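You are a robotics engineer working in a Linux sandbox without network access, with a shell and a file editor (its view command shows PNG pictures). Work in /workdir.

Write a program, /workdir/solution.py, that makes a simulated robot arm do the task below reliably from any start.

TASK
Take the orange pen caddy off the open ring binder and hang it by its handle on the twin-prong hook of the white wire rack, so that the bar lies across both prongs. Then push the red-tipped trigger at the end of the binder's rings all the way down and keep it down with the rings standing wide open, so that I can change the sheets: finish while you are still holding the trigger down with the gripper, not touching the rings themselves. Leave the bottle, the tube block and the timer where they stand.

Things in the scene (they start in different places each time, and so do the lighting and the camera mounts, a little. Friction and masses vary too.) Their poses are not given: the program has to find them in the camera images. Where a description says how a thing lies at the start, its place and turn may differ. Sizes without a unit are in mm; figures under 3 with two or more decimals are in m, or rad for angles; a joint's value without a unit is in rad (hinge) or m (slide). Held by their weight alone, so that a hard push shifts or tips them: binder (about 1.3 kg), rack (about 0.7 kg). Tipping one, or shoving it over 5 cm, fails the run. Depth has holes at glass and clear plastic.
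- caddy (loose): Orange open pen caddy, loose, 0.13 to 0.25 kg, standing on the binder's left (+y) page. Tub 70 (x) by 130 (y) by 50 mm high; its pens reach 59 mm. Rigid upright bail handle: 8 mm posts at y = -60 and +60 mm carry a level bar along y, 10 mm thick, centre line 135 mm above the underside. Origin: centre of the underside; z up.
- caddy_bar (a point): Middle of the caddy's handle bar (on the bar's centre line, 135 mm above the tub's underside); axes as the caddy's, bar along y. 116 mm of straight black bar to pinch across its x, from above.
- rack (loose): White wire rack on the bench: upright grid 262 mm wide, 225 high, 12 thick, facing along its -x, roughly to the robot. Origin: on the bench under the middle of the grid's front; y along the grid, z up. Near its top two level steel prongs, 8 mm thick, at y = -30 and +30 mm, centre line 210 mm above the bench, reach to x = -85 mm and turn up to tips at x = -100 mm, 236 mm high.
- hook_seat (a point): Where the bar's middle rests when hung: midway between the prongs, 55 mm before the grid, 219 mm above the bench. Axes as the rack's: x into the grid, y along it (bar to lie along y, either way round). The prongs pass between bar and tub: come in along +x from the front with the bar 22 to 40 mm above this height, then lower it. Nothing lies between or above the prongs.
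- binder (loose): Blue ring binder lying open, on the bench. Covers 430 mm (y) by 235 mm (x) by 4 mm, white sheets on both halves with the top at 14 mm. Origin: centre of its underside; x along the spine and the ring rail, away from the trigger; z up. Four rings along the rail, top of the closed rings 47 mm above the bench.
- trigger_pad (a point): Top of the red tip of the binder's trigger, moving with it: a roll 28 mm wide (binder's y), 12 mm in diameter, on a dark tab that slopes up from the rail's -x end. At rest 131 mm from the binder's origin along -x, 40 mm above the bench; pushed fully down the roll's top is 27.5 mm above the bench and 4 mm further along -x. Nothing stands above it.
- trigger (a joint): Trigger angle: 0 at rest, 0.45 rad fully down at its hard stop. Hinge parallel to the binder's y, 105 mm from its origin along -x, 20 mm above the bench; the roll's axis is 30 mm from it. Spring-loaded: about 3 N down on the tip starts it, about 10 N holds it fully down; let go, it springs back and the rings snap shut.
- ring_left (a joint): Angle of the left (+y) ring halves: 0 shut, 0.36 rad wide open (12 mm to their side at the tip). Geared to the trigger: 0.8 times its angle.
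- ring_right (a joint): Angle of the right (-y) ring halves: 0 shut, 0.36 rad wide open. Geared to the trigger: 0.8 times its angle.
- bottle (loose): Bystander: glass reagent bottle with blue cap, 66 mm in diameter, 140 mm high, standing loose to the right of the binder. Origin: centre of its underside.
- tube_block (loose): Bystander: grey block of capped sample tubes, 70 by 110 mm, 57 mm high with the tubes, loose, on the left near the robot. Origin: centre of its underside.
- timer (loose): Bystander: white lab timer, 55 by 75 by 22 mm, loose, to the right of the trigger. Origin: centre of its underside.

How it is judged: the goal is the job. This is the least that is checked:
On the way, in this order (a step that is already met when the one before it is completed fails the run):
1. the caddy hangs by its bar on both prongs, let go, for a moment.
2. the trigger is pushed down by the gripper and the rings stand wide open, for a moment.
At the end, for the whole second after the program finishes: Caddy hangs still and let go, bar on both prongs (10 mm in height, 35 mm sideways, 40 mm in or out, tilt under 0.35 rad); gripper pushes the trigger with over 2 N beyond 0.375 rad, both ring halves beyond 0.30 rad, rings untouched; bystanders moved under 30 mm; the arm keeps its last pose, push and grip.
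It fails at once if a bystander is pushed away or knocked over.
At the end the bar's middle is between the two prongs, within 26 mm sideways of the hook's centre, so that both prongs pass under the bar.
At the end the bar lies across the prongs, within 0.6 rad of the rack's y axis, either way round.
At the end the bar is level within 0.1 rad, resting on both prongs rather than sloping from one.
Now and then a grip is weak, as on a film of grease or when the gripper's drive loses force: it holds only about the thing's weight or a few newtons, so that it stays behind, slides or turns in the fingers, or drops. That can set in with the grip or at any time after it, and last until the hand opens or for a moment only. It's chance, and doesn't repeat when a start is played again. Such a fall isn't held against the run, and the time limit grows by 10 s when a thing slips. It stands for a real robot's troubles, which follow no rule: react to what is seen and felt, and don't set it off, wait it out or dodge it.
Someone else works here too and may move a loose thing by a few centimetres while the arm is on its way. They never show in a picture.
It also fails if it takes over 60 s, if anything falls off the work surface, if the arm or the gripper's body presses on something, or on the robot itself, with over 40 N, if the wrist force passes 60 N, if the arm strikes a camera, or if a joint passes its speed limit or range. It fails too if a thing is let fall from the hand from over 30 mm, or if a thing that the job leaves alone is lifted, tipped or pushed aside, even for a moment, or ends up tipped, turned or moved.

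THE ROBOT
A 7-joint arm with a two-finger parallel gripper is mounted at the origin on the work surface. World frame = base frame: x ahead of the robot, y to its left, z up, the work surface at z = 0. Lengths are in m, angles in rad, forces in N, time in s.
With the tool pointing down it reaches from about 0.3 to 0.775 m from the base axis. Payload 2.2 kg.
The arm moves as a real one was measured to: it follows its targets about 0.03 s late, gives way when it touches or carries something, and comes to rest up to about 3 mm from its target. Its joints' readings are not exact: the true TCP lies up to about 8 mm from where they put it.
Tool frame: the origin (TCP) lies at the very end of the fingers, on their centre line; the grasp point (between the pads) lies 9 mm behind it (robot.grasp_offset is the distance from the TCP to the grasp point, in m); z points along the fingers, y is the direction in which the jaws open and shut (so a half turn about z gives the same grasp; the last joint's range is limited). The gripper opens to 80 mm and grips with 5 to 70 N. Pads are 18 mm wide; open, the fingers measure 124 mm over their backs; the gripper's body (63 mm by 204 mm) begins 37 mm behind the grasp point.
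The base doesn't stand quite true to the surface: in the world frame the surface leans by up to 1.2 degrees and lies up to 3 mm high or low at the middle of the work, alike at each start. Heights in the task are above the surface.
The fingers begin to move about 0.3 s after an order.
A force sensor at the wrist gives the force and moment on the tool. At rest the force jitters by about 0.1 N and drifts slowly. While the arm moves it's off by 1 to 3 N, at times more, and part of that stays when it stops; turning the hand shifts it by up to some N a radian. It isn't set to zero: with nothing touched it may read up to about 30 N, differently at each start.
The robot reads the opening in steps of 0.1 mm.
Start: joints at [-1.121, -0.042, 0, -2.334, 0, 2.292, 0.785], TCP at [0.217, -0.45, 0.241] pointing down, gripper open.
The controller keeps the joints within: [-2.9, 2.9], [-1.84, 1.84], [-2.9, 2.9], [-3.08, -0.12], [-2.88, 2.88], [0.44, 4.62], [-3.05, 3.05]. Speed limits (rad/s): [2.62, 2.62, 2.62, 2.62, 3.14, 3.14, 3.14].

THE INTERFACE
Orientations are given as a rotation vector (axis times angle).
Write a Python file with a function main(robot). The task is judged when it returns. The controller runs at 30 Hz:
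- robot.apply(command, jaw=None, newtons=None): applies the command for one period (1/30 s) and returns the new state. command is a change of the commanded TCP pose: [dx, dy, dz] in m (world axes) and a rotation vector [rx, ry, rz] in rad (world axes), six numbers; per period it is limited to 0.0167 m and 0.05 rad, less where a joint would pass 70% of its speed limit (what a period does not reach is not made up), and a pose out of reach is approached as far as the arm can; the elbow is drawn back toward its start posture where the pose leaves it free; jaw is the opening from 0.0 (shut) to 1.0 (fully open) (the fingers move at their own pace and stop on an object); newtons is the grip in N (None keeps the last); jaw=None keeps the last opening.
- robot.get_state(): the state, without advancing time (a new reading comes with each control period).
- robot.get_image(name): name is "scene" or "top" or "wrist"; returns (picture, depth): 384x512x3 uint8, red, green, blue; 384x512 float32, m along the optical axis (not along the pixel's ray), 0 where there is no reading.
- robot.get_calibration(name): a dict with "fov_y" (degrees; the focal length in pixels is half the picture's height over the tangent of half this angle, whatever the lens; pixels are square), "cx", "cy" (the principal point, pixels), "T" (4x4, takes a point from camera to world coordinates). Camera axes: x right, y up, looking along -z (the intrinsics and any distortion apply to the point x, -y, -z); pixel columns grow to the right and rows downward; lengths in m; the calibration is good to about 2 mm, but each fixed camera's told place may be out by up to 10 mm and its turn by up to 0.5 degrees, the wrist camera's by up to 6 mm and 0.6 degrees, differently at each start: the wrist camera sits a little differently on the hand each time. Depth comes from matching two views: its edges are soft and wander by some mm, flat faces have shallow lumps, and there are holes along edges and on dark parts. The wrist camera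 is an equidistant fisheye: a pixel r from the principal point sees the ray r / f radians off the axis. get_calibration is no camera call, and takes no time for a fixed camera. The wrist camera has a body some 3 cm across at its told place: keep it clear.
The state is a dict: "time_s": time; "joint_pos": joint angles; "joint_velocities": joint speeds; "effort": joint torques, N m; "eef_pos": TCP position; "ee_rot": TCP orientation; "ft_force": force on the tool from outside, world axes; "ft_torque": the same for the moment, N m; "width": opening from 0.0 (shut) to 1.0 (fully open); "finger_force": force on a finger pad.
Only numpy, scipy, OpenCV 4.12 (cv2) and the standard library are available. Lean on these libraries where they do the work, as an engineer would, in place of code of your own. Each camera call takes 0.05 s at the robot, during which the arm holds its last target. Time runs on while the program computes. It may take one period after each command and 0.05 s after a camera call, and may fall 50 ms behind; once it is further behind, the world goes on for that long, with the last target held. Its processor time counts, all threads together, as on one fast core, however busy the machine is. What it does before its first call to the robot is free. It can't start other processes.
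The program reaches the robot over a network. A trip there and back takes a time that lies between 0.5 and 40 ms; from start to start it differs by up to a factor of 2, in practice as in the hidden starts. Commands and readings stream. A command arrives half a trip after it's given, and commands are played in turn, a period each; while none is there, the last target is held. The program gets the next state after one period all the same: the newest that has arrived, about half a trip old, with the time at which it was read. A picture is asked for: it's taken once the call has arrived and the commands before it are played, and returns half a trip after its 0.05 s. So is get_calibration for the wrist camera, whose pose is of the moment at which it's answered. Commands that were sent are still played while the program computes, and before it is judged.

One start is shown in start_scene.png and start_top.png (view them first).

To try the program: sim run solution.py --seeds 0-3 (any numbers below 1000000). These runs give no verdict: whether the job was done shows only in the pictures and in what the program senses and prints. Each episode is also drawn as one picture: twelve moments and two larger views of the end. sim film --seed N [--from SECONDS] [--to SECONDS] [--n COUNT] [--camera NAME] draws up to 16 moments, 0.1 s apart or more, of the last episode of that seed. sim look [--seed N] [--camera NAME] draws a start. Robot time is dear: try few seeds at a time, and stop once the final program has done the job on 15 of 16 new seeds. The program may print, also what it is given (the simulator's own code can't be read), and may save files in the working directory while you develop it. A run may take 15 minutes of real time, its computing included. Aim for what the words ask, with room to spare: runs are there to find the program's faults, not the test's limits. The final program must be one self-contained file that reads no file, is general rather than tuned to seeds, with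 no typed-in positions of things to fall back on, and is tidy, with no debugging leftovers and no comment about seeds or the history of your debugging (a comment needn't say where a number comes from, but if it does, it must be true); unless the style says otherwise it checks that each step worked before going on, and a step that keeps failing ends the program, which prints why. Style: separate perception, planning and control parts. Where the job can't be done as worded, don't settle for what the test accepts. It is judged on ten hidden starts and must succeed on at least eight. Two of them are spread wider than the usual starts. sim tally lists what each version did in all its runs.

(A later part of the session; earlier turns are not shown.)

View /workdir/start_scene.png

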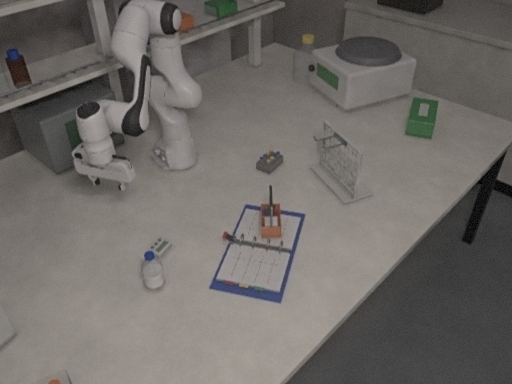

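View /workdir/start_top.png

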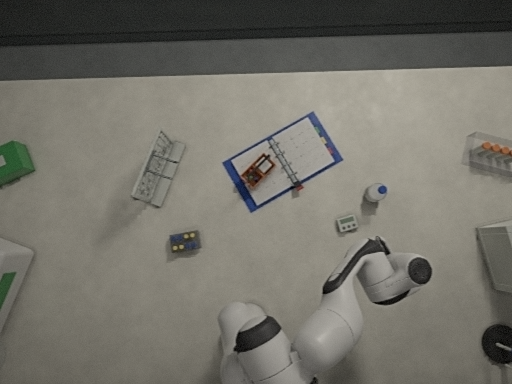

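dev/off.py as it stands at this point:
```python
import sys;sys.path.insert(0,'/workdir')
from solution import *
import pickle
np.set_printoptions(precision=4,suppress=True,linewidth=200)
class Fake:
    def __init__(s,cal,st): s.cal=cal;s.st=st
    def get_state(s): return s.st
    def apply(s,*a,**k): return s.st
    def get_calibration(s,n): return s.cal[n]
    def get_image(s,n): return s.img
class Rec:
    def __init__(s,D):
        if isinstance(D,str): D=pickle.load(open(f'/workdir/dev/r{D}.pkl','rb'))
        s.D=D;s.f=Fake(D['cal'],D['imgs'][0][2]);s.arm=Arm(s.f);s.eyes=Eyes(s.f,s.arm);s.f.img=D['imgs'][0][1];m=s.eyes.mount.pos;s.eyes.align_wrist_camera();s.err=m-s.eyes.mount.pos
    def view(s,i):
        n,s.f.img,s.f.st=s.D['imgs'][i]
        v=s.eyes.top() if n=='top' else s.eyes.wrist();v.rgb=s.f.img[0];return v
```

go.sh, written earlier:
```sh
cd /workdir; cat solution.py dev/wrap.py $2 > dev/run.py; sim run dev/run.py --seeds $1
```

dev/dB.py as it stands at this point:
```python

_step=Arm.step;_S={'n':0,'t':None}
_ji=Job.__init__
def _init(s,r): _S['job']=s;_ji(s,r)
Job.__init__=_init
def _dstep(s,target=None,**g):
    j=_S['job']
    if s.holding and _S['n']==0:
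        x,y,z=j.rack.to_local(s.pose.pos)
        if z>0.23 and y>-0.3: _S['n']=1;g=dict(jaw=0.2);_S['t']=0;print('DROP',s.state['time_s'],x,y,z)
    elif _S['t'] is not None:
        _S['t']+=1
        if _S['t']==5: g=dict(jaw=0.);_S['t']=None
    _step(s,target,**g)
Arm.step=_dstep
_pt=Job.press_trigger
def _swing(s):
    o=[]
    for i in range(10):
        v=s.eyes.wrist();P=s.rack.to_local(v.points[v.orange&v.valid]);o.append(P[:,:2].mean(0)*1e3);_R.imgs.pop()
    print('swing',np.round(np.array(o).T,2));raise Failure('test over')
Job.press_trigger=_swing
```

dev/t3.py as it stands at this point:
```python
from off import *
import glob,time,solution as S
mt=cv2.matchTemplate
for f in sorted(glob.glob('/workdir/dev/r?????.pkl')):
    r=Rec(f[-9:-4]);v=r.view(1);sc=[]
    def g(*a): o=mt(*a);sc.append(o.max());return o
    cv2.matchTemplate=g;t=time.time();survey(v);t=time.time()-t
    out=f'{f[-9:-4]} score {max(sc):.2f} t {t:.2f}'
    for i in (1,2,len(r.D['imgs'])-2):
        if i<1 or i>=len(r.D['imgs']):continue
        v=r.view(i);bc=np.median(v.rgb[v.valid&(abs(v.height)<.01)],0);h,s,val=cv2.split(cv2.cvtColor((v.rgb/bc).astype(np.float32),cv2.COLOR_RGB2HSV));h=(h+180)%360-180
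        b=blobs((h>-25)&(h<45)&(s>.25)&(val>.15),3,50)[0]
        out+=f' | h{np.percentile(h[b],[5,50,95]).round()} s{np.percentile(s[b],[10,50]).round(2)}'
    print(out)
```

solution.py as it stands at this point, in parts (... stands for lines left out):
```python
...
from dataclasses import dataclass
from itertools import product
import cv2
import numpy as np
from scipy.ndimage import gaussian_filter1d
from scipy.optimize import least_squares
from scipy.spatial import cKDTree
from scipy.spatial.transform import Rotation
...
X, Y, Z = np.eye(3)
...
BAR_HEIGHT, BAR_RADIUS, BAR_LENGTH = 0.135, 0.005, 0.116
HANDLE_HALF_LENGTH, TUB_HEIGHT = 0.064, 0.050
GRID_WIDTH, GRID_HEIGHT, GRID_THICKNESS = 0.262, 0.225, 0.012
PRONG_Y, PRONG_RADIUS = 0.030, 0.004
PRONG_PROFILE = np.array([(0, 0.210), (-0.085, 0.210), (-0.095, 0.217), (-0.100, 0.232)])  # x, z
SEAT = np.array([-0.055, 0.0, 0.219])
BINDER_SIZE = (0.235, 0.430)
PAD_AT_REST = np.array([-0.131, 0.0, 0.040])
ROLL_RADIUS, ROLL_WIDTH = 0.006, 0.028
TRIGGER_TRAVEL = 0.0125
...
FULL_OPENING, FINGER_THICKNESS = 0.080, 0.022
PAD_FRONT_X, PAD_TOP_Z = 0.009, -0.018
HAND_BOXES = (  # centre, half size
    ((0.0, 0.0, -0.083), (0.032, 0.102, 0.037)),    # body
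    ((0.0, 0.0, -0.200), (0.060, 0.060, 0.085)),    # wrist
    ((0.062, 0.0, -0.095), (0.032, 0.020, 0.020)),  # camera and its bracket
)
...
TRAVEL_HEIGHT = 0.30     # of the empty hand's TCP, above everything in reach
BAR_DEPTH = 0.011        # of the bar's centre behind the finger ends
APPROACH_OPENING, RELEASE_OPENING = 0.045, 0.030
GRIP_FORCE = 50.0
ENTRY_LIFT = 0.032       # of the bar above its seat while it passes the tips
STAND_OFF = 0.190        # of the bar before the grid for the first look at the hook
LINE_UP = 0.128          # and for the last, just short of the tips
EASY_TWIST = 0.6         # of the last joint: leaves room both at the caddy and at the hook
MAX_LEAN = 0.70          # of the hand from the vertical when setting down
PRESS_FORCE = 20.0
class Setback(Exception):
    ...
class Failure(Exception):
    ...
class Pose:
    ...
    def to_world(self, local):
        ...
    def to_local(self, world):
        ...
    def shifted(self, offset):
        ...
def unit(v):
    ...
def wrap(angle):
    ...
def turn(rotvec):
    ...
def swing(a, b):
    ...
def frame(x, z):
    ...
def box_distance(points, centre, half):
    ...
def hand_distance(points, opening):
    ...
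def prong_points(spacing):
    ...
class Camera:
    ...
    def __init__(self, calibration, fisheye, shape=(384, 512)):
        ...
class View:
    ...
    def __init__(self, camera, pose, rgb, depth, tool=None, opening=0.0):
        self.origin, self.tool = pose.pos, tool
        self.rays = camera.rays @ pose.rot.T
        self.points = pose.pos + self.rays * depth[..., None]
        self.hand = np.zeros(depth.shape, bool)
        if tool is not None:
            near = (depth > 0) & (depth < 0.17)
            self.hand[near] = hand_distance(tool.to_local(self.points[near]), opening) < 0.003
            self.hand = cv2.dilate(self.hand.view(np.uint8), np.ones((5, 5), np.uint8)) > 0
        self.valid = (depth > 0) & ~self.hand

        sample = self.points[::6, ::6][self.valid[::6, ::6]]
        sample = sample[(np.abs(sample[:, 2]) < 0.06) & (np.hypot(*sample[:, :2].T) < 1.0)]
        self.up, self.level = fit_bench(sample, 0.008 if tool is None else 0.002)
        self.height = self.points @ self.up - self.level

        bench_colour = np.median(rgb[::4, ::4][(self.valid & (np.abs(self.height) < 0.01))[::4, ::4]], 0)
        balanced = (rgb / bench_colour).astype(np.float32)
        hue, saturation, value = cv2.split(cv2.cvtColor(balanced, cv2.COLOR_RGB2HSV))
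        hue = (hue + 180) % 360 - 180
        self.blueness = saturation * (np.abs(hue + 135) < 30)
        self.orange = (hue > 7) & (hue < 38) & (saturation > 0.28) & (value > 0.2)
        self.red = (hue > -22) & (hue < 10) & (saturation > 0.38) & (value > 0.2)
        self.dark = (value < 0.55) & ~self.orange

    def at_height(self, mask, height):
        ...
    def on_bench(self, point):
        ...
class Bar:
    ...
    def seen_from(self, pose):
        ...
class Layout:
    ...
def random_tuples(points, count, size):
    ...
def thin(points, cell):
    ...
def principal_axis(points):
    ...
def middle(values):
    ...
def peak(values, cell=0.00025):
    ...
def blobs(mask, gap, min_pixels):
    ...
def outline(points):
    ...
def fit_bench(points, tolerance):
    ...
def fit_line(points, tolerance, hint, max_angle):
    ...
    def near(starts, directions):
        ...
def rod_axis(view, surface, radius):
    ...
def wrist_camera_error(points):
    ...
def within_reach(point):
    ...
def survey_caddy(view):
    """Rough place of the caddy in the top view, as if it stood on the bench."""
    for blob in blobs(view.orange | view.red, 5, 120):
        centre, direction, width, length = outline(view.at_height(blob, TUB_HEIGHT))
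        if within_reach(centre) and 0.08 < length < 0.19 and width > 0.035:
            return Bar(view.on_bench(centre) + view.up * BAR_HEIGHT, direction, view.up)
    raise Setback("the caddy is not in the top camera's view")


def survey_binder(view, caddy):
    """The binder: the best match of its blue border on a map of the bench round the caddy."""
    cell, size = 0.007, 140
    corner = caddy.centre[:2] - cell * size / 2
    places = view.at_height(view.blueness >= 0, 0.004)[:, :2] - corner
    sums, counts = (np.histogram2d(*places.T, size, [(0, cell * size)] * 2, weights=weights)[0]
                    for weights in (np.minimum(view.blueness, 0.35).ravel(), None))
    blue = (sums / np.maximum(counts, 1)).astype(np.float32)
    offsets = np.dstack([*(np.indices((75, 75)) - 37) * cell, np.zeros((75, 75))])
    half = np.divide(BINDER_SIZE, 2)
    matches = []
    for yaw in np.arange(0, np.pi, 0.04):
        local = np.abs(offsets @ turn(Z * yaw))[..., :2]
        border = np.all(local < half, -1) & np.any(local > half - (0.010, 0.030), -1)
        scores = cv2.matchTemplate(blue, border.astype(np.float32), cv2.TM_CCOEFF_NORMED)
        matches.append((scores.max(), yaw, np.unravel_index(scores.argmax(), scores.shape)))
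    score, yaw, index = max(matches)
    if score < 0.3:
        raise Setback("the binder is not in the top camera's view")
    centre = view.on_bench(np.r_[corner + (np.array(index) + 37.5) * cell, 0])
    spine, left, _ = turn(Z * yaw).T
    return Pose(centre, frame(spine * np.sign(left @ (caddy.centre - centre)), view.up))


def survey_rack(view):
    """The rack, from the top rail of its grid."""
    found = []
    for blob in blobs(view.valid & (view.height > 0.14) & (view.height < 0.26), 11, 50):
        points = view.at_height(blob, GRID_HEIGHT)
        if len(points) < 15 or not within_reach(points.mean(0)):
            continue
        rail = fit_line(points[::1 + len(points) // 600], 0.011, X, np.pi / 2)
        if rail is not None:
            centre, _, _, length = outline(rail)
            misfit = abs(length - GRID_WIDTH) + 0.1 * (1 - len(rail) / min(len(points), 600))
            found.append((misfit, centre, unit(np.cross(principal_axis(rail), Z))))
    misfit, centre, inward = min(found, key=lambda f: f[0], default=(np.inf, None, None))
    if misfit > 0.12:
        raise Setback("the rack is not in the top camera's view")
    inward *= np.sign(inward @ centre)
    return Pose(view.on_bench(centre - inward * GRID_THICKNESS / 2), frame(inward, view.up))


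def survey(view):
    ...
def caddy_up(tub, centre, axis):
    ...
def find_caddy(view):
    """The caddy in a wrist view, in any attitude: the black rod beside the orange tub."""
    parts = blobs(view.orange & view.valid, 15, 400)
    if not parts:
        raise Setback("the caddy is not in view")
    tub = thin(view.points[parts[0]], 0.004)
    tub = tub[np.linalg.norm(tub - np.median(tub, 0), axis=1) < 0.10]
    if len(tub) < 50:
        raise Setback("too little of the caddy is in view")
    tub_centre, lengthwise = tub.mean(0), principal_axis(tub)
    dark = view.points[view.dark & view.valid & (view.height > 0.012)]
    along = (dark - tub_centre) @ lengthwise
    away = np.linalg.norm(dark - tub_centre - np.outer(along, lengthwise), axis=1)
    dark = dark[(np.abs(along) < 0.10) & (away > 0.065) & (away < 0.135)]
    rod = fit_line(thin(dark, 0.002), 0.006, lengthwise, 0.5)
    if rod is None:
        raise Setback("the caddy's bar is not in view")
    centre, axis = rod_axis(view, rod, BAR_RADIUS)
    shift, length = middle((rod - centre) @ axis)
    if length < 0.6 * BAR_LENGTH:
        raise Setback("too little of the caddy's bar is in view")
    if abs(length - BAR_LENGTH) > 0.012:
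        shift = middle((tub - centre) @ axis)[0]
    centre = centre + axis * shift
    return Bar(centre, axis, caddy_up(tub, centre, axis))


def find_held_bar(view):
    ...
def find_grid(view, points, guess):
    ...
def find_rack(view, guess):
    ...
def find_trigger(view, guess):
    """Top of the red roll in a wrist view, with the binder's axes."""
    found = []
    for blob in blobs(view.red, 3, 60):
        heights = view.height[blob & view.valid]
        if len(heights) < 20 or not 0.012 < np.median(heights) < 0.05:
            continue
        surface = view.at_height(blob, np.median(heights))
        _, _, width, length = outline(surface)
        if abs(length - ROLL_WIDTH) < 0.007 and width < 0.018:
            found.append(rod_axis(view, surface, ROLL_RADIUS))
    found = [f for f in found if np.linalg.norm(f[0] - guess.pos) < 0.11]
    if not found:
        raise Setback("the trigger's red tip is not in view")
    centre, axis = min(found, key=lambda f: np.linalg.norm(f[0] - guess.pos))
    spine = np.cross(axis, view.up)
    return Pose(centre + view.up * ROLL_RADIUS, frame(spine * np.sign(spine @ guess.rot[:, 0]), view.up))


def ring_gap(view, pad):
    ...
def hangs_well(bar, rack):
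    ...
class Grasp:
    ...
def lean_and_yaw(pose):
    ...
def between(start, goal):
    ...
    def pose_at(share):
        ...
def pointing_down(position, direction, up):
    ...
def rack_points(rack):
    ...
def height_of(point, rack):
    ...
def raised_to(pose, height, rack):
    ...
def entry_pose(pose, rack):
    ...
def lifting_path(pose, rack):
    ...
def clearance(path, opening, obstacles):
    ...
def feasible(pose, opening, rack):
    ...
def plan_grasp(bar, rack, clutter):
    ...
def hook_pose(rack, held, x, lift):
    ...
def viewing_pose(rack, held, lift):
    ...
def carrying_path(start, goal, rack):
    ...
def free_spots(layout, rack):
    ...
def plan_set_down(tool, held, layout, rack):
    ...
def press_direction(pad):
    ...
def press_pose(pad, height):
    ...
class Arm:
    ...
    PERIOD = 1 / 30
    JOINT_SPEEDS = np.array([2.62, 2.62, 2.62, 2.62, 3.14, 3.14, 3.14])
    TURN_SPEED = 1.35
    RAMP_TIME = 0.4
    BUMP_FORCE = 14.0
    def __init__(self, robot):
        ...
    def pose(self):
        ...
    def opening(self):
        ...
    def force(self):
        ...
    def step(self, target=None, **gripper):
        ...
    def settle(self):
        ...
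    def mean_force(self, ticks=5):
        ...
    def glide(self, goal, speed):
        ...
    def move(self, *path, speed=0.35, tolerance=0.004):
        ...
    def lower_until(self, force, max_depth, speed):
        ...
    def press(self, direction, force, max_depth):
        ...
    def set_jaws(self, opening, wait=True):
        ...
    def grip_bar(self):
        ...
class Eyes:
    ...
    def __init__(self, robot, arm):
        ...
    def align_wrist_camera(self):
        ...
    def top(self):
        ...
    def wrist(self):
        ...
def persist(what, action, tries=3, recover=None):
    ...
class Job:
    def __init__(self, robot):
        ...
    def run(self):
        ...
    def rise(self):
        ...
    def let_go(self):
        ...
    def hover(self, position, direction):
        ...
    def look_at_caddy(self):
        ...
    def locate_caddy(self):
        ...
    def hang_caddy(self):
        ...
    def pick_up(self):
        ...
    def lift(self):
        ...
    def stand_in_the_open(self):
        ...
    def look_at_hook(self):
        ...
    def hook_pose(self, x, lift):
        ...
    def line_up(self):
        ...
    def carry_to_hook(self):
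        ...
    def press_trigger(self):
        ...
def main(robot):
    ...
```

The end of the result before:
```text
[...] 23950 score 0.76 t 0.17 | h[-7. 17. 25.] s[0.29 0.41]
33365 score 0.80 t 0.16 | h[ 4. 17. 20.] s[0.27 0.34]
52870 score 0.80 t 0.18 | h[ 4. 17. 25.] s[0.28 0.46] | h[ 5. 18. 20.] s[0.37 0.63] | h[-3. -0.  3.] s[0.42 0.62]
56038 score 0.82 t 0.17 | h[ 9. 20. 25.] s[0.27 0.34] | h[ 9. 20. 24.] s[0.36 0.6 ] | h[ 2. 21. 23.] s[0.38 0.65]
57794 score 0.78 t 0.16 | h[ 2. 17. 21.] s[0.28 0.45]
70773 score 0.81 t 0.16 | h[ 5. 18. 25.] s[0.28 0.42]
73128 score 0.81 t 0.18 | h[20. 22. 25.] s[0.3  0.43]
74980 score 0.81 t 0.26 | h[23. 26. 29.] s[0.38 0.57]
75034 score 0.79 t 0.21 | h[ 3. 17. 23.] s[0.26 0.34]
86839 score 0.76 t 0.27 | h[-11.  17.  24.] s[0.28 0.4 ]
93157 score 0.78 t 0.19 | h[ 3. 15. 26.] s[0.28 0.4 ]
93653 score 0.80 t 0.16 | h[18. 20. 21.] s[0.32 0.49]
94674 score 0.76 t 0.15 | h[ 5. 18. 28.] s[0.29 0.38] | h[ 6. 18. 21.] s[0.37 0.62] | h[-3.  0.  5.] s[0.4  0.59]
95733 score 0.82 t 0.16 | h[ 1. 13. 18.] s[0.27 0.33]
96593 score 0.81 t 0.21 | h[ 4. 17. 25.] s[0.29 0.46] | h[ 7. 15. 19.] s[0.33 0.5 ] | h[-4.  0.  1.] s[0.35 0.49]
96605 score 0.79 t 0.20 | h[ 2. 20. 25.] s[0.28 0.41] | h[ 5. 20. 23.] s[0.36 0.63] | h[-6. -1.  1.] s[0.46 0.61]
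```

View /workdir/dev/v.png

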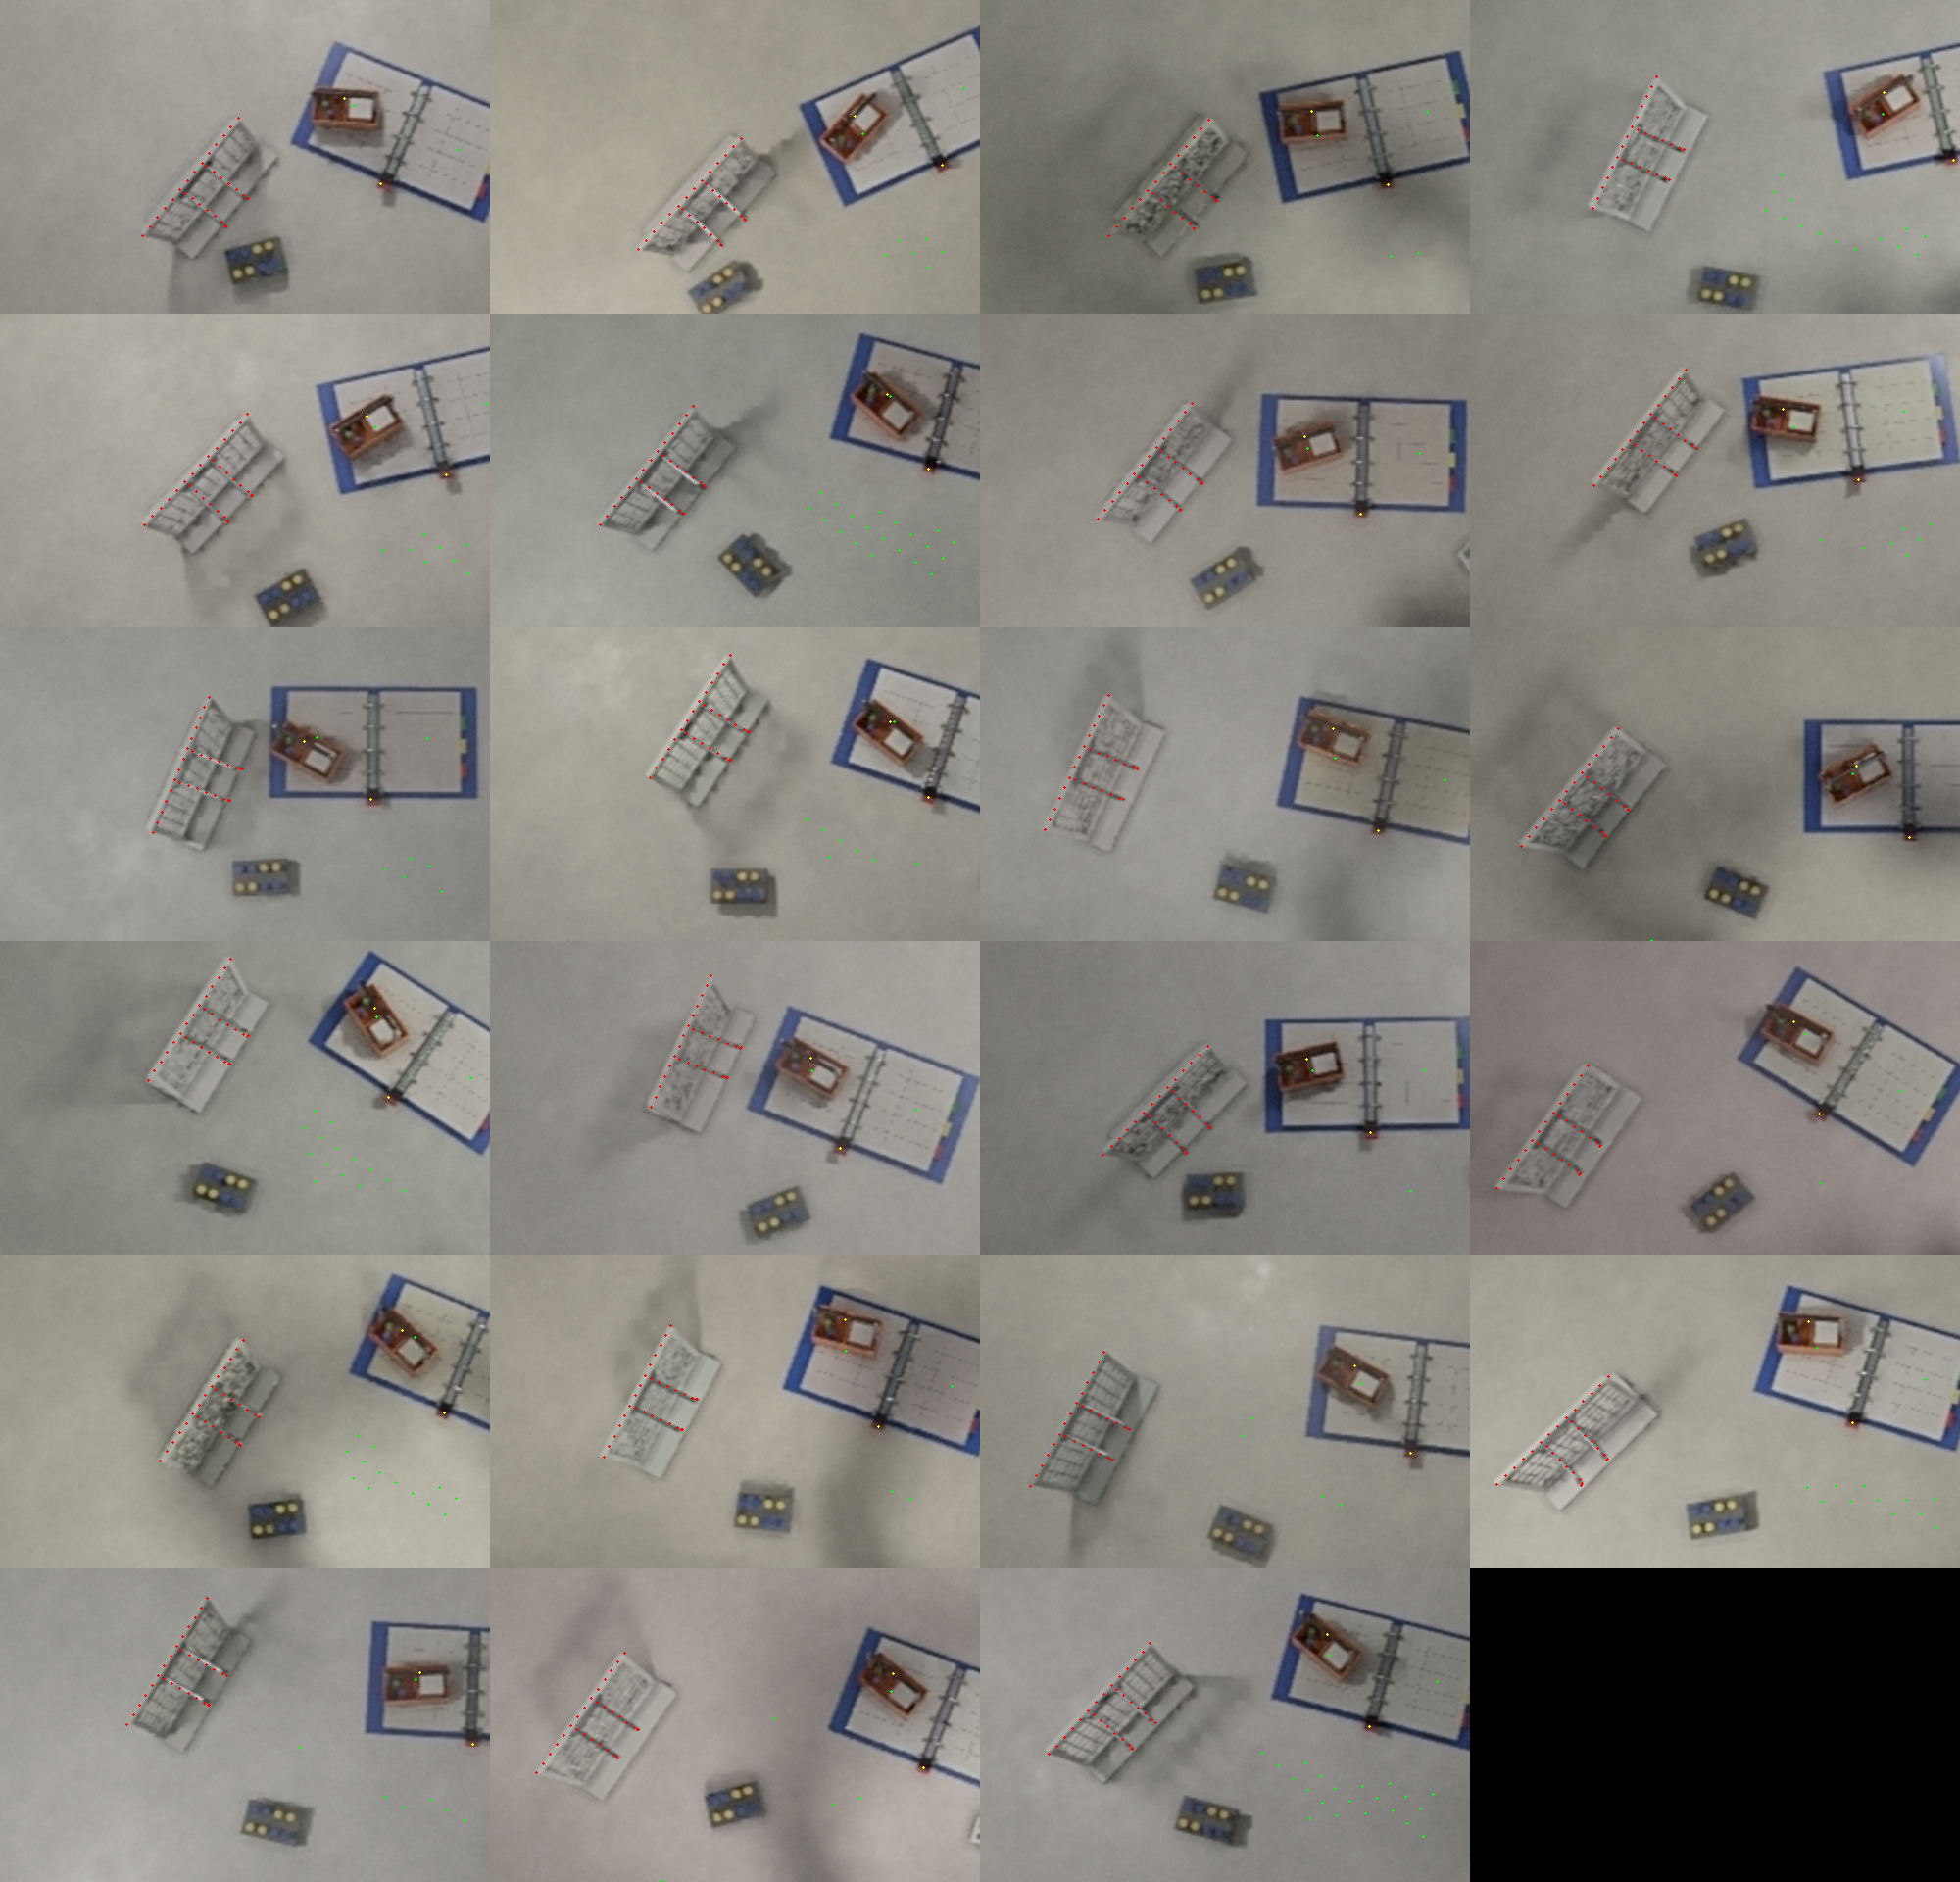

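```bash
cd /workdir; python3 - <<'E'
exec(open('dev/ed.py').read())
rep("""        self.orange = (hue > 7) & (hue < 38) & (saturation > 0.28) & (value > 0.2)
        self.red = (hue > -22) & (hue < 10) & (saturation > 0.38) & (value > 0.2)
""","""        coloured = (saturation > (0.2 if tool is None else 0.3)) & (value > 0.2)  # paler from afar
        self.orange = coloured & (hue > 7) & (hue < 38)
        self.red = coloured & (hue > -22) & (hue < 10)
""")
between("    for blob in blobs(view.orange | view.red","def survey_binder",'''    found = []
    for blob in blobs(view.orange | view.red, 3, 120):
        centre, direction, width, length = outline(view.at_height(blob, TUB_HEIGHT))
        if within_reach(centre) and 0.08 < length < 0.19 and width > 0.035:
            found.append(Bar(view.on_bench(centre) + view.up * BAR_HEIGHT, direction, view.up))
    if not found:
        raise Setback("the caddy is not in the top camera's view")
    return min(found, key=lambda bar: np.hypot(*bar.centre[:2]))


''')
save()
s=open('dev/drop.tpl').read()
s=s[:s.index("def _swing")]+'''def _swing(s):
    for rep in range(2):
        o=[]
        for i in range(9):
            v=s.eyes.wrist();P=s.rack.to_local(v.points[v.orange&v.valid]);o.append(P[:,:2].mean(0)*1e3);_R.imgs.pop()
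        print('swing',np.round(np.array(o).T[0],2))
        if rep==0:
            for i in range(150): s.arm.step()
    raise Failure('test over')
Job.press_trigger=_swing
'''
open('dev/drop.tpl','w').write(s)
E
cat > dev/t3.py <<'E'
from off import *
import glob
for f in sorted(glob.glob('/workdir/dev/r?????.pkl')):
    r=Rec(f[-9:-4]);v=r.view(1);c=survey_caddy(v)
    print(f[-9:-4],c.centre[:2],round(np.arctan(c.axis[0]/c.axis[1]),2),[(o[0][:2].round(2).tolist(),round(o[2],3),round(o[3],3)) for o in [outline(v.at_height(b,.05)) for b in blobs(v.orange|v.red,3,120)]])
E
python3 dev/t3.py; sed 's/COND/z>0.23 and y>-0.33/' dev/drop.tpl > dev/dB.py; bash dev/go.sh 5-5 dev/dB.py; bash dev/go.sh 15-15;
```

```text
00382 [0.6373 0.0441] -0.03 [([0.64, 0.04], 0.081, 0.13), ([0.65, -0.98], 0.036, 0.101)]
02776 [ 0.6215 -0.0204] -0.8 [([0.62, -0.02], 0.078, 0.135), ([0.64, -1.0], 0.038, 0.155)]
04893 [0.6113 0.0316] -0.03 [([1.14, -0.07], 0.044, 2.093), ([0.61, 0.03], 0.088, 0.125), ([0.63, -1.01], 0.042, 0.161)]
12112 [ 0.6569 -0.1097] -0.51 [([0.66, -0.11], 0.086, 0.137), ([0.63, -0.99], 0.038, 0.116)]
15118 [ 0.6278 -0.0129] -0.52 [([0.63, -0.01], 0.083, 0.13), ([0.64, -0.99], 0.037, 0.103)]
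20358 [ 0.6686 -0.0902] 0.76 [([0.67, -0.09], 0.091, 0.138), ([0.63, -1.01], 0.037, 0.154)]
20517 [0.5694 0.051 ] -0.33 [([0.57, 0.05], 0.085, 0.133), ([0.63, -1.0], 0.039, 0.16)]
23950 [0.6282 0.0815] 0.14 [([0.63, 0.08], 0.081, 0.129), ([0.63, -1.01], 0.037, 0.148)]
33365 [0.6146 0.1046] 0.51 [([0.62, 0.1], 0.083, 0.14), ([0.65, -0.99], 0.037, 0.138)]
52870 [ 0.6277 -0.065 ] 0.63 [([0.63, -0.07], 0.076, 0.135), ([0.64, -0.98], 0.037, 0.108)]
56038 [ 0.6394 -0.0052] 0.36 [([0.64, -0.01], 0.089, 0.133), ([0.64, -1.0], 0.04, 0.139)]
57794 [ 0.5482 -0.0809] -0.47 [([0.55, -0.08], 0.079, 0.129), ([0.63, -1.02], 0.038, 0.168)]
70773 [ 0.7029 -0.0374] 0.97 [([0.7, -0.04], 0.082, 0.141), ([0.63, -0.99], 0.037, 0.154)]
73128 [0.5914 0.0949] 0.51 [([1.3, -0.39], 0.023, 1.415), ([0.59, 0.09], 0.076, 0.13), ([0.64, -0.99], 0.037, 0.126)]
74980 [0.5817 0.0596] -0.25 [([1.15, -0.04], 0.046, 2.099), ([0.58, 0.06], 0.084, 0.129), ([0.64, -0.99], 0.038, 0.145)]
75034 [0.6902 0.0625] 0.5 [([0.69, 0.06], 0.077, 0.139), ([0.65, -0.99], 0.037, 0.156)]
86839 [ 0.682  -0.0764] 0.81 [([0.68, -0.08], 0.083, 0.14), ([0.63, -0.99], 0.039, 0.128)]
93157 [0.6896 0.0237] 0.28 [([0.69, 0.02], 0.086, 0.131), ([0.64, -0.98], 0.037, 0.116)]
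93653 [ 0.632  -0.0425] 0.53 [([0.63, -0.04], 0.077, 0.127), ([0.64, -1.0], 0.037, 0.17)]
94674 [0.705  0.0197] 0.07 [([0.71, 0.02], 0.079, 0.131), ([0.64, -1.0], 0.04, 0.137)]
95733 [ 0.6056 -0.0909] -0.02 [([0.61, -0.09], 0.079, 0.124), ([0.63, -0.96], 0.037, 0.109)]
96593 [ 0.6274 -0.0758] 0.68 [([0.63, -0.08], 0.078, 0.128), ([0.62, -0.99], 0.036, 0.124)]
96605 [0.7136 0.0158] 0.67 [([0.71, 0.01], 0.087, 0.14), ([0.64, -1.01], 0.039, 0.165)]
seed 5: ran (31.42 s, 0.23 s of it while the program computed)
  peaks (forces smoothed over 0.04 s; joint_speed as a share of its limit): {'wrist_N': 4.49, 'joint_speed': 0.45}
  printed:
     0.00 [0] wrist_camera_error [0.003  0.0019 0.0031] 
     0.00 [1] survey B [ 0.6651 -0.2128 -0.0015] yaw -0.301 z [-0.0066  0.012 ] C [ 0.6686 -0.0902  0.132 ] R [ 0.519   0.3348 -0.0091] yaw 0.918 z [-0.0066  0.012 ] 
     2.77 [2] find_caddy [ 0.6753 -0.0851  0.1578] ax [-0.6844 -0.7291 -0.0079] up [-0.041   0.0276  0.9988] 
     2.77 [2] plan_grasp [ 0.6756 -0.0852  0.1468] yaw 0.817 z [ 0.0257 -0.0133] sq True 
     4.33 [3] find_caddy [ 0.6752 -0.0846  0.1581] ax [-0.6799 -0.7332 -0.0067] up [-0.0314  0.02    0.9993] 
     6.59 grip_bar None moved [ 0.      0.0002 -0.0001] dF [-0.0576  0.3363 -0.4028] w 0.0088 ff 50.0
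    DROP 7.8583 -0.2271132884203404 -0.3253175058554675 0.24411112033032684
    hanging the caddy: the caddy slipped out of the fingers
    11.29 [4] find_caddy [0.5236 0.0322 0.1401] ax [-0.3723  0.928  -0.0153] up [-0.0225  0.0075  0.9997] 
    11.29 [4] plan_grasp [0.5238 0.0321 0.1291] yaw 1.952 z [ 0.0207 -0.0082] sq True 
    12.48 [5] find_caddy [0.523  0.0322 0.1401] ax [-0.3708  0.9285 -0.0171] up [-0.0187  0.0109  0.9998] 
    14.18 grip_bar None moved [ 0.     -0.0001  0.    ] dF [-0.4043 -0.1895 -0.0278] w 0.0087 ff 50.0
    16.32 [6] find_held_bar [ 0.002  -0.     -0.0119] ax [1.     0.     0.0081] up [ 0.0081  0.001  -1.    ] 
    16.32 [6] find_rack [0.5245 0.342  0.0042] yaw 0.892 z [-0.0213  0.0092] 
    17.99 [7] find_held_bar [ 0.0021 -0.     -0.0118] ax [1.     0.     0.0065] up [ 0.0065  0.0024 -1.    ] 
    17.99 [7] find_rack [0.5238 0.3444 0.0037] yaw 0.935 z [-0.0214  0.0071] 
    21.44 lower_until True moved [-0.0002 -0.0002 -0.0067] dF [-0.3932 -0.4867  3.412 ] w 0.0087 ff 50.0
    23.40 [8] find_rack [0.5241 0.3425 0.0038] yaw 0.903 z [-0.0209  0.0065] 
    23.40 [8] find_caddy [0.4853 0.3019 0.2208] ax [-0.8007  0.5987 -0.0191] up [-0.0322 -0.0112  0.9994] 
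    23.40 [8] hangs_well True [ 0.0008  0.0009 -0.0015] [-0.0255  0.9997  0.0016] [-0.0209 -0.0021  0.9998]
    The caddy hangs on both prongs.
    swing [-52.69 -53.89 -53.33 -53.07 -53.05 -53.46 -53.2  -53.29 -53.31]
    swing [-52.85 -53.38 -53.03 -53.15 -53.   -53.58 -53.42 -53.18 -52.88]
    Stopped: test over
    tag 20358
seed 5 drawn, picture: /workdir/pics/film_27_5.png
1 run
seed 15: ran (26.22 s, 0.26 s of it while the program computed)
  peaks (forces smoothed over 0.04 s; joint_speed as a share of its limit): {'wrist_N': 20.92, 'joint_speed': 0.42}
  printed:
     0.00 [0] wrist_camera_error [ 0.0011 -0.005  -0.0039] 
     0.00 [1] survey B [ 0.5529 -0.0136 -0.0021] yaw -0.342 z [-0.0031  0.0095] C [0.5914 0.0949 0.132 ] R [ 0.598   0.3093 -0.005 ] yaw 1.196 z [-0.0031  0.0095] 
     3.05 [2] find_caddy [0.5968 0.0888 0.155 ] ax [-0.4921 -0.8706 -0.0024] up [-0.0027 -0.0012  1.    ] 
     3.05 [2] plan_grasp [0.597  0.0887 0.144 ] yaw 1.056 z [ 0.0194 -0.0082] sq True 
     4.62 [3] find_caddy [0.5982 0.0908 0.1548] ax [-0.4888 -0.8724  0.0064] up [0.0044 0.0048 1.    ] 
     6.92 grip_bar None moved [-0.      0.0001 -0.    ] dF [-0.2396  0.1869 -0.3035] w 0.0088 ff 50.0
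    10.14 [4] find_held_bar [-0.0005 -0.     -0.0126] ax [ 0.9997 -0.      0.0253] up [ 0.0253  0.0094 -0.9996] 
    10.14 [4] find_rack [0.6133 0.3049 0.0045] yaw 1.151 z [-0.029   0.0185] 
    11.78 [5] find_held_bar [-0.0004  0.     -0.0125] ax [0.9997 0.     0.026 ] up [ 0.026   0.0044 -0.9997] 
    11.78 [5] find_rack [0.6114 0.3079 0.0046] yaw 1.185 z [-0.0286  0.0166] 
    15.16 lower_until True moved [-0.0002 -0.0001 -0.0061] dF [-0.6146 -0.2938  3.7395] w 0.0087 ff 50.0
    17.15 [6] find_rack [0.6125 0.3061 0.0057] yaw 1.183 z [-0.0286  0.0155] 
    17.15 [6] find_caddy [0.5851 0.2596 0.223 ] ax [-0.9303  0.3659 -0.0271] up [-0.0408 -0.0299  0.9987] 
    17.15 [6] hangs_well True [ 0.0008  0.0008 -0.0017] [-0.0127  0.9999  0.0052] [-0.0467 -0.0058  0.9989]
    The caddy hangs on both prongs.
    20.88 [7] find_trigger [0.433  0.0307 0.0451] yaw -0.351 z [-0.0126  0.0066] 
    21.94 [8] find_trigger [0.433  0.0307 0.0449] yaw -0.366 z [-0.0124  0.0054] 
    24.81 press None moved [-0.0084  0.003  -0.0221] dF [-9.0128  0.6053 18.5923] w 0.0005 ff 9.3
    24.91 [9] ring_gap 0.02163906051889518 
    Holding the trigger down with the rings wide open.
    tag 73128
seed 15 drawn, picture: /workdir/pics/film_28_15.png
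1 run
```

```bash
cd /workdir; python3 - <<'E'
exec(open('dev/ed.py').read())
rep("""    parts = blobs(view.orange & view.valid, 15, 400)
""","""    parts = [part for part in blobs(view.orange & view.valid & (view.height > 0.008), 15, 400)
             if within_reach(np.median(view.points[part], 0))]
""")
save()
E
cat > dev/dC.py <<'E'

_lu=Job.line_up;_n=[0]
def _line(s):
    _lu(s)
    if not _n[0]:
        _n[0]=1;a=s.arm;p=a.target
        a.move(p.shifted(-s.rack.rot[:,0]*.05+Z*0));a.move(a.target.shifted(-Z*.11))
        return
E
cat > dev/dC.py <<'E'

_lu=Job.line_up;_n=[0]
def _line(s):
    _lu(s)
    if not _n[0]:
        _n[0]=1;a=s.arm;a.holding=False
        a.step(jaw=.2)
        for i in range(20): a.step()
        raise Setback('harness drop')
Job.line_up=_line
E
bash dev/go.sh 2-4 dev/dC.py
```

```text
seed 2: stopped at 70.00 s: out of time (70.0 s, 0.15 s of it while the program computed)
  peaks (forces smoothed over 0.04 s; joint_speed as a share of its limit): {'wrist_N': 21.43, 'joint_speed': 0.85}
  printed:
     0.00 [0] wrist_camera_error [-0.0049  0.001   0.0004] 
     0.00 [1] survey B [ 0.682  -0.1066  0.0112] yaw -0.221 z [-0.0121  0.0112] C [0.7136 0.0158 0.1452] R [0.5601 0.4057 0.0039] yaw 0.887 z [-0.0121  0.0112] 
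     3.06 [2] find_caddy [0.7106 0.0169 0.1574] ax [-0.6403 -0.7681 -0.0015] up [-0.0388  0.0303  0.9988] 
     3.06 [2] plan_grasp [0.7109 0.0167 0.1464] yaw 0.876 z [ 0.0244 -0.0183] sq True 
     4.69 [3] find_caddy [0.7094 0.0175 0.1573] ax [-0.6373 -0.7705 -0.0117] up [-0.0431  0.0204  0.9989] 
     6.99 grip_bar None moved [ 0.      0.0001 -0.    ] dF [-0.1836  0.1274 -0.5557] w 0.0088 ff 50.0
    10.18 [4] find_held_bar [ 0.001  -0.     -0.0122] ax [ 0.9996 -0.      0.0298] up [ 0.0294 -0.1634 -0.9861] 
    10.18 [4] find_rack [0.5594 0.4133 0.005 ] yaw 0.886 z [-0.0236  0.0043] 
    11.82 [5] find_held_bar [ 0.001  -0.     -0.0119] ax [ 0.9997 -0.      0.0243] up [ 0.024  -0.1706 -0.985 ] 
    11.82 [5] find_rack [0.5601 0.4136 0.0041] yaw 0.869 z [-0.0238  0.0035] 
    hanging the caddy: harness drop
    15.01 [6] find_rack [0.5603 0.4165 0.0041] yaw 0.879 z [-0.0232  0.0032] 
    15.01 [6] find_caddy [0.543  0.4313 0.0136] ax [-0.7552  0.6553 -0.0168] up [ 0.6283  0.7162 -0.3038] 
    15.01 [6] plan_grasp X the hand cannot reach the caddy's bar where it lies
    hanging the caddy: the hand cannot reach the caddy's bar where it lies
    16.93 [7] find_rack [0.5602 0.416  0.0025] yaw 0.860 z [-0.0227  0.0013] 
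    16.93 [7] find_caddy [0.3772 0.2652 0.0298] ax [-0.6603  0.7507 -0.0195] up [-0.7374 -0.6531 -0.1721] 
    16.93 [7] plan_grasp [0.3803 0.2677 0.0195] yaw 2.292 z [0.2809 0.2228] sq False 
    23.23 [8] find_caddy [0.3687 0.2601 0.0314] ax [-0.6346  0.7726 -0.021 ] up [-0.7646 -0.6315 -0.1285] 
    23.23 [8] plan_grasp [0.3718 0.2623 0.0211] yaw 2.258 z [0.285  0.2086] sq False 
    30.32 [9] find_caddy [0.3662 0.266  0.0323] ax [-0.6438  0.7651 -0.0118] up [-0.7577 -0.6396 -0.1292] 
    hanging the caddy: the hand bumped into something
    34.41 [10] find_rack [0.5644 0.4119 0.0057] yaw 0.794 z [-0.0231  0.0037] 
    34.41 [10] find_caddy [0.5467 0.4301 0.0151] ax [-0.7572  0.6528 -0.0209] up [ 0.629   0.7203 -0.2926] 
    34.41 [10] plan_grasp X the hand cannot reach the caddy's bar where it lies
    hanging the caddy: the hand cannot reach the caddy's bar where it lies
    37.10 [11] find_rack [0.5603 0.4157 0.0025] yaw 0.853 z [-0.0223  0.0009] 
    37.10 [11] find_caddy [0.3699 0.2699 0.0298] ax [-0.5895  0.8076 -0.0195] up [-0.7946 -0.584  -0.1657] 
    37.10 [11] plan_grasp [0.3732 0.2721 0.0195] yaw 2.201 z [0.3009 0.1971] sq False 
    43.79 [12] find_caddy [0.3716 0.2603 0.0302] ax [-0.6609  0.7501 -0.0254] up [-0.7425 -0.6584 -0.1234] 
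    43.79 [12] plan_grasp [0.3747 0.2627 0.0199] yaw 2.293 z [0.2796 0.2147] sq False 
    50.08 [13] find_caddy [0.4442 0.2563 0.0328] ax [-0.9587  0.2836 -0.0226] up [-0.2766 -0.9476 -0.1597] 
    50.08 [13] plan_grasp [0.4455 0.2598 0.0224] yaw 2.854 z [0.118  0.3239] sq False 
    56.95 [14] find_caddy [0.5412 0.4189 0.0918] ax [-0.6651  0.7465 -0.0186] up [0.6845 0.6195 0.3844] 
    hanging the caddy: the caddy does not keep its place
    62.54 [15] find_rack [0.5604 0.4155 0.0029] yaw 0.857 z [-0.0236  0.0024] 
    62.54 [15] find_caddy [0.3969 0.2625 0.0311] ax [-0.7524  0.6581 -0.0287] up [-0.6405 -0.741  -0.2016] 
    62.54 [15] plan_grasp [0.3997 0.2652 0.0208] yaw 2.423 z [0.2545 0.2501] sq False 
    68.61 [16] find_caddy [0.3761 0.2599 0.0319] ax [-0.662   0.7491 -0.0237] up [-0.7408 -0.6588 -0.1312] 
    68.61 [16] plan_grasp [0.3792 0.2623 0.0216] yaw 2.295 z [0.2794 0.2173] sq False 
seed 3: ran (22.77 s, 1.16 s of it while the program computed)
  peaks (forces smoothed over 0.04 s; joint_speed as a share of its limit): {'wrist_N': 4.66, 'joint_speed': 0.48}; upsets: ['rack was moved 25 mm at 10.6 s']
  printed:
     0.00 [0] wrist_camera_error [ 0.0003  0.0009 -0.0029] 
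     0.00 [1] survey B [ 0.6241 -0.1873  0.0149] yaw -0.301 z [-0.0064  0.018 ] C [ 0.6277 -0.065   0.1477] R [0.6103 0.2838 0.0063] yaw 1.045 z [-0.0064  0.018 ] 
     2.90 [2] find_caddy [ 0.6351 -0.0557  0.1576] ax [-0.6031 -0.7976  0.0072] up [-0.0149  0.0203  0.9997] 
     2.90 [2] plan_grasp [ 0.6353 -0.0559  0.1466] yaw 0.923 z [ 0.0132 -0.019 ] sq True 
     4.52 [3] find_caddy [ 0.6358 -0.0546  0.1573] ax [-0.6003 -0.7997 -0.0014] up [-0.0185  0.0121  0.9998] 
     6.82 grip_bar None moved [ 0.      0.0001 -0.    ] dF [-0.5454  0.0041 -0.0929] w 0.0087 ff 50.0
    10.10 [4] find_held_bar [ 0.0008 -0.     -0.0123] ax [ 1.     -0.      0.0003] up [ 0.0003  0.0056 -1.    ] 
    10.10 [4] find_rack [0.6213 0.2971 0.0046] yaw 0.989 z [-0.0214  0.0173] 
    11.82 [5] find_held_bar [ 0.0008 -0.     -0.0122] ax [ 1.     -0.      0.0001] up [ 0.0001  0.0074 -1.    ] 
    11.82 [5] find_rack [0.6056 0.3222 0.0044] yaw 1.040 z [-0.0216  0.0152] 
    13.11 [6] find_held_bar [ 0.0009 -0.     -0.0123] ax [ 1.     -0.      0.0014] up [ 0.0014  0.0076 -1.    ] 
    13.11 [6] find_rack [0.6057 0.3227 0.0045] yaw 1.039 z [-0.0214  0.0145] 
    hanging the caddy: harness drop
    15.77 [7] find_rack [0.6064 0.3226 0.0042] yaw 1.036 z [-0.0215  0.0149] 
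    15.77 [7] find_caddy [0.5727 0.341  0.0138] ax [-0.8544  0.5191 -0.0213] up [ 0.4801  0.7732 -0.4143] 
    15.77 [7] plan_grasp X the hand cannot reach the caddy's bar where it lies
    hanging the caddy: the hand cannot reach the caddy's bar where it lies
    17.61 [8] find_rack [0.6045 0.324  0.0043] yaw 1.060 z [-0.0205  0.0123] 
    17.61 [8] find_caddy [0.5664 0.3417 0.117 ] ax [-0.8528  0.5203 -0.0445] up [0.347  0.6284 0.6962] 
    17.61 [8] plan_grasp X the hand cannot reach the caddy's bar where it lies
    hanging the caddy: the hand cannot reach the caddy's bar where it lies
    19.31 [9] find_rack [0.6057 0.3234 0.0044] yaw 1.036 z [-0.0205  0.0121] 
    19.31 [9] find_caddy [0.5675 0.3423 0.1168] ax [-0.8585  0.5114 -0.0386] up [0.3465 0.6339 0.6914] 
    19.31 [9] plan_grasp X the hand cannot reach the caddy's bar where it lies
    hanging the caddy: the hand cannot reach the caddy's bar where it lies
    20.31 [10] find_rack [0.6064 0.3224 0.0043] yaw 1.030 z [-0.0206  0.0121] 
    20.31 [10] find_caddy [0.5678 0.3417 0.117 ] ax [-0.8557  0.5159 -0.0405] up [0.3468 0.6298 0.6951] 
    20.31 [10] plan_grasp X the hand cannot reach the caddy's bar where it lies
    hanging the caddy: the hand cannot reach the caddy's bar where it lies
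    21.23 [11] find_rack [0.6062 0.3226 0.0044] yaw 1.030 z [-0.0206  0.0122] 
    21.23 [11] find_caddy [0.5662 0.3429 0.1167] ax [-0.86    0.5081 -0.0469] up [0.3417 0.6417 0.6866] 
    21.23 [11] plan_grasp X the hand cannot reach the caddy's bar where it lies
    hanging the caddy: the hand cannot reach the caddy's bar where it lies
    Stopped: hanging the caddy failed 6 times, last because the hand cannot reach the caddy's bar where it lies
    tag 52870
seed 4: ran (52.83 s, 0.55 s of it while the program computed)
  peaks (forces smoothed over 0.04 s; joint_speed as a share of its limit): {'wrist_N': 20.67, 'joint_speed': 0.58}
  printed:
     0.00 [0] wrist_camera_error [0.0005 0.0003 0.0044] 
     0.00 [1] survey B [ 0.5819 -0.1843  0.0022] yaw -0.341 z [-0.0058  0.0125] C [ 0.6274 -0.0758  0.1361] R [ 0.5299  0.4751 -0.0064] yaw 0.993 z [-0.0058  0.0125] 
     2.86 [2] find_caddy [ 0.6423 -0.0748  0.1581] ax [-0.6189 -0.7855  0.002 ] up [-0.025   0.0223  0.9994] 
     2.86 [2] plan_grasp [ 0.6425 -0.075   0.1471] yaw 0.903 z [ 0.0177 -0.0165] sq True 
     4.45 [3] find_caddy [ 0.6424 -0.0744  0.1576] ax [-0.6218 -0.7831 -0.0022] up [-0.0225  0.0151  0.9996] 
     6.75 grip_bar None moved [ 0.      0.0001 -0.    ] dF [-0.2396  0.1032 -0.3605] w 0.0087 ff 50.0
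    10.18 [4] find_held_bar [-0.0009 -0.     -0.0101] ax [ 0.9991 -0.     -0.0421] up [-0.0421  0.0157 -0.999 ] 
    10.18 [4] find_rack [0.5401 0.4843 0.0029] yaw 1.019 z [-0.0214  0.011 ] 
    11.84 [5] find_held_bar [-0.0009 -0.     -0.0098] ax [ 0.999  -0.     -0.0445] up [-0.0445  0.0157 -0.9989] 
    11.84 [5] find_rack [0.5383 0.4877 0.0026] yaw 1.066 z [-0.0213  0.0092] 
    hanging the caddy: harness drop
    14.89 [6] find_rack [0.5417 0.4849 0.0025] yaw 1.015 z [-0.0209  0.0093] 
    14.89 [6] find_caddy [0.4351 0.4058 0.1358] ax [-0.7978  0.6023 -0.0251] up [-0.0339 -0.0032  0.9994] 
    14.89 [6] plan_grasp [0.4104 0.4245 0.1247] yaw 2.493 z [ 0.2953 -0.2168] sq False 
    18.49 [7] find_caddy [0.4335 0.4078 0.1352] ax [-0.802   0.5971 -0.0126] up [-0.0147  0.0014  0.9999] 
    20.76 grip_bar None moved [-0.0001 -0.0001  0.0002] dF [ 0.1946  0.1795 -0.5986] w 0.0088 ff 50.0
    26.16 lower_until True moved [-0.0002 -0.0004 -0.0297] dF [-0.5702 -0.2924  6.3469] w 0.0088 ff 50.0
    29.39 [8] find_caddy [0.2441 0.3859 0.1341] ax [-0.8003  0.5993 -0.0193] up [-0.029  -0.0066  0.9996] 
    29.39 [8] plan_grasp [0.2443 0.3858 0.1231] yaw 2.499 z [ 0.0184 -0.0076] sq True 
    31.05 [9] find_caddy [0.2438 0.3858 0.1335] ax [-0.8019  0.5972 -0.0171] up [-0.0207  0.0008  0.9998] 
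    33.35 grip_bar None moved [-0.0001  0.0001 -0.    ] dF [ 0.2512  0.0918 -1.0438] w 0.0087 ff 50.0
    36.17 [10] find_held_bar [ 0.0008 -0.     -0.0117] ax [1.   0.   0.01] up [ 0.01   -0.0021 -0.9999] 
    36.17 [10] find_rack [0.5415 0.4835 0.0029] yaw 0.988 z [-0.0211  0.0099] 
    37.81 [11] find_held_bar [ 0.001  -0.     -0.0119] ax [ 0.9999 -0.      0.0172] up [ 0.0172 -0.0048 -0.9998] 
    37.81 [11] find_rack [0.5394 0.486  0.0027] yaw 1.031 z [-0.0204  0.0083] 
    40.21 lower_until True moved [-0.0003 -0.0003 -0.0027] dF [-0.8464 -0.7133  2.9534] w 0.0087 ff 50.0
    42.17 [12] find_rack [0.5409 0.4846 0.0035] yaw 1.018 z [-0.0205  0.0082] 
    42.17 [12] find_caddy [0.5072 0.4403 0.2206] ax [-0.8599  0.5102 -0.0167] up [-0.0186  0.0015  0.9998] 
    42.17 [12] hangs_well True [ 0.0004  0.0006 -0.0016] [-0.0178  0.9998  0.0051] [-0.0047 -0.0052  1.    ]
    The caddy hangs on both prongs.
    46.27 [13] find_trigger [ 0.4726 -0.1406  0.0475] yaw -0.362 z [-0.0174  0.0137] 
    47.81 [14] find_trigger [ 0.4723 -0.1405  0.0478] yaw -0.331 z [-0.0146  0.0119] 
    51.27 press None moved [-0.0079  0.0026 -0.022 ] dF [-7.4782  2.765  18.7581] w 0.0005 ff 9.5
    51.37 [15] ring_gap 0.021534127409345533 
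    Holding the trigger down with the rings wide open.
    tag 96593
seed 2 drawn, picture: /workdir/pics/film_31_2.png
seed 3 drawn, picture: /workdir/pics/film_31_3.png
seed 4 drawn, picture: /workdir/pics/film_31_4.png
3 run
```

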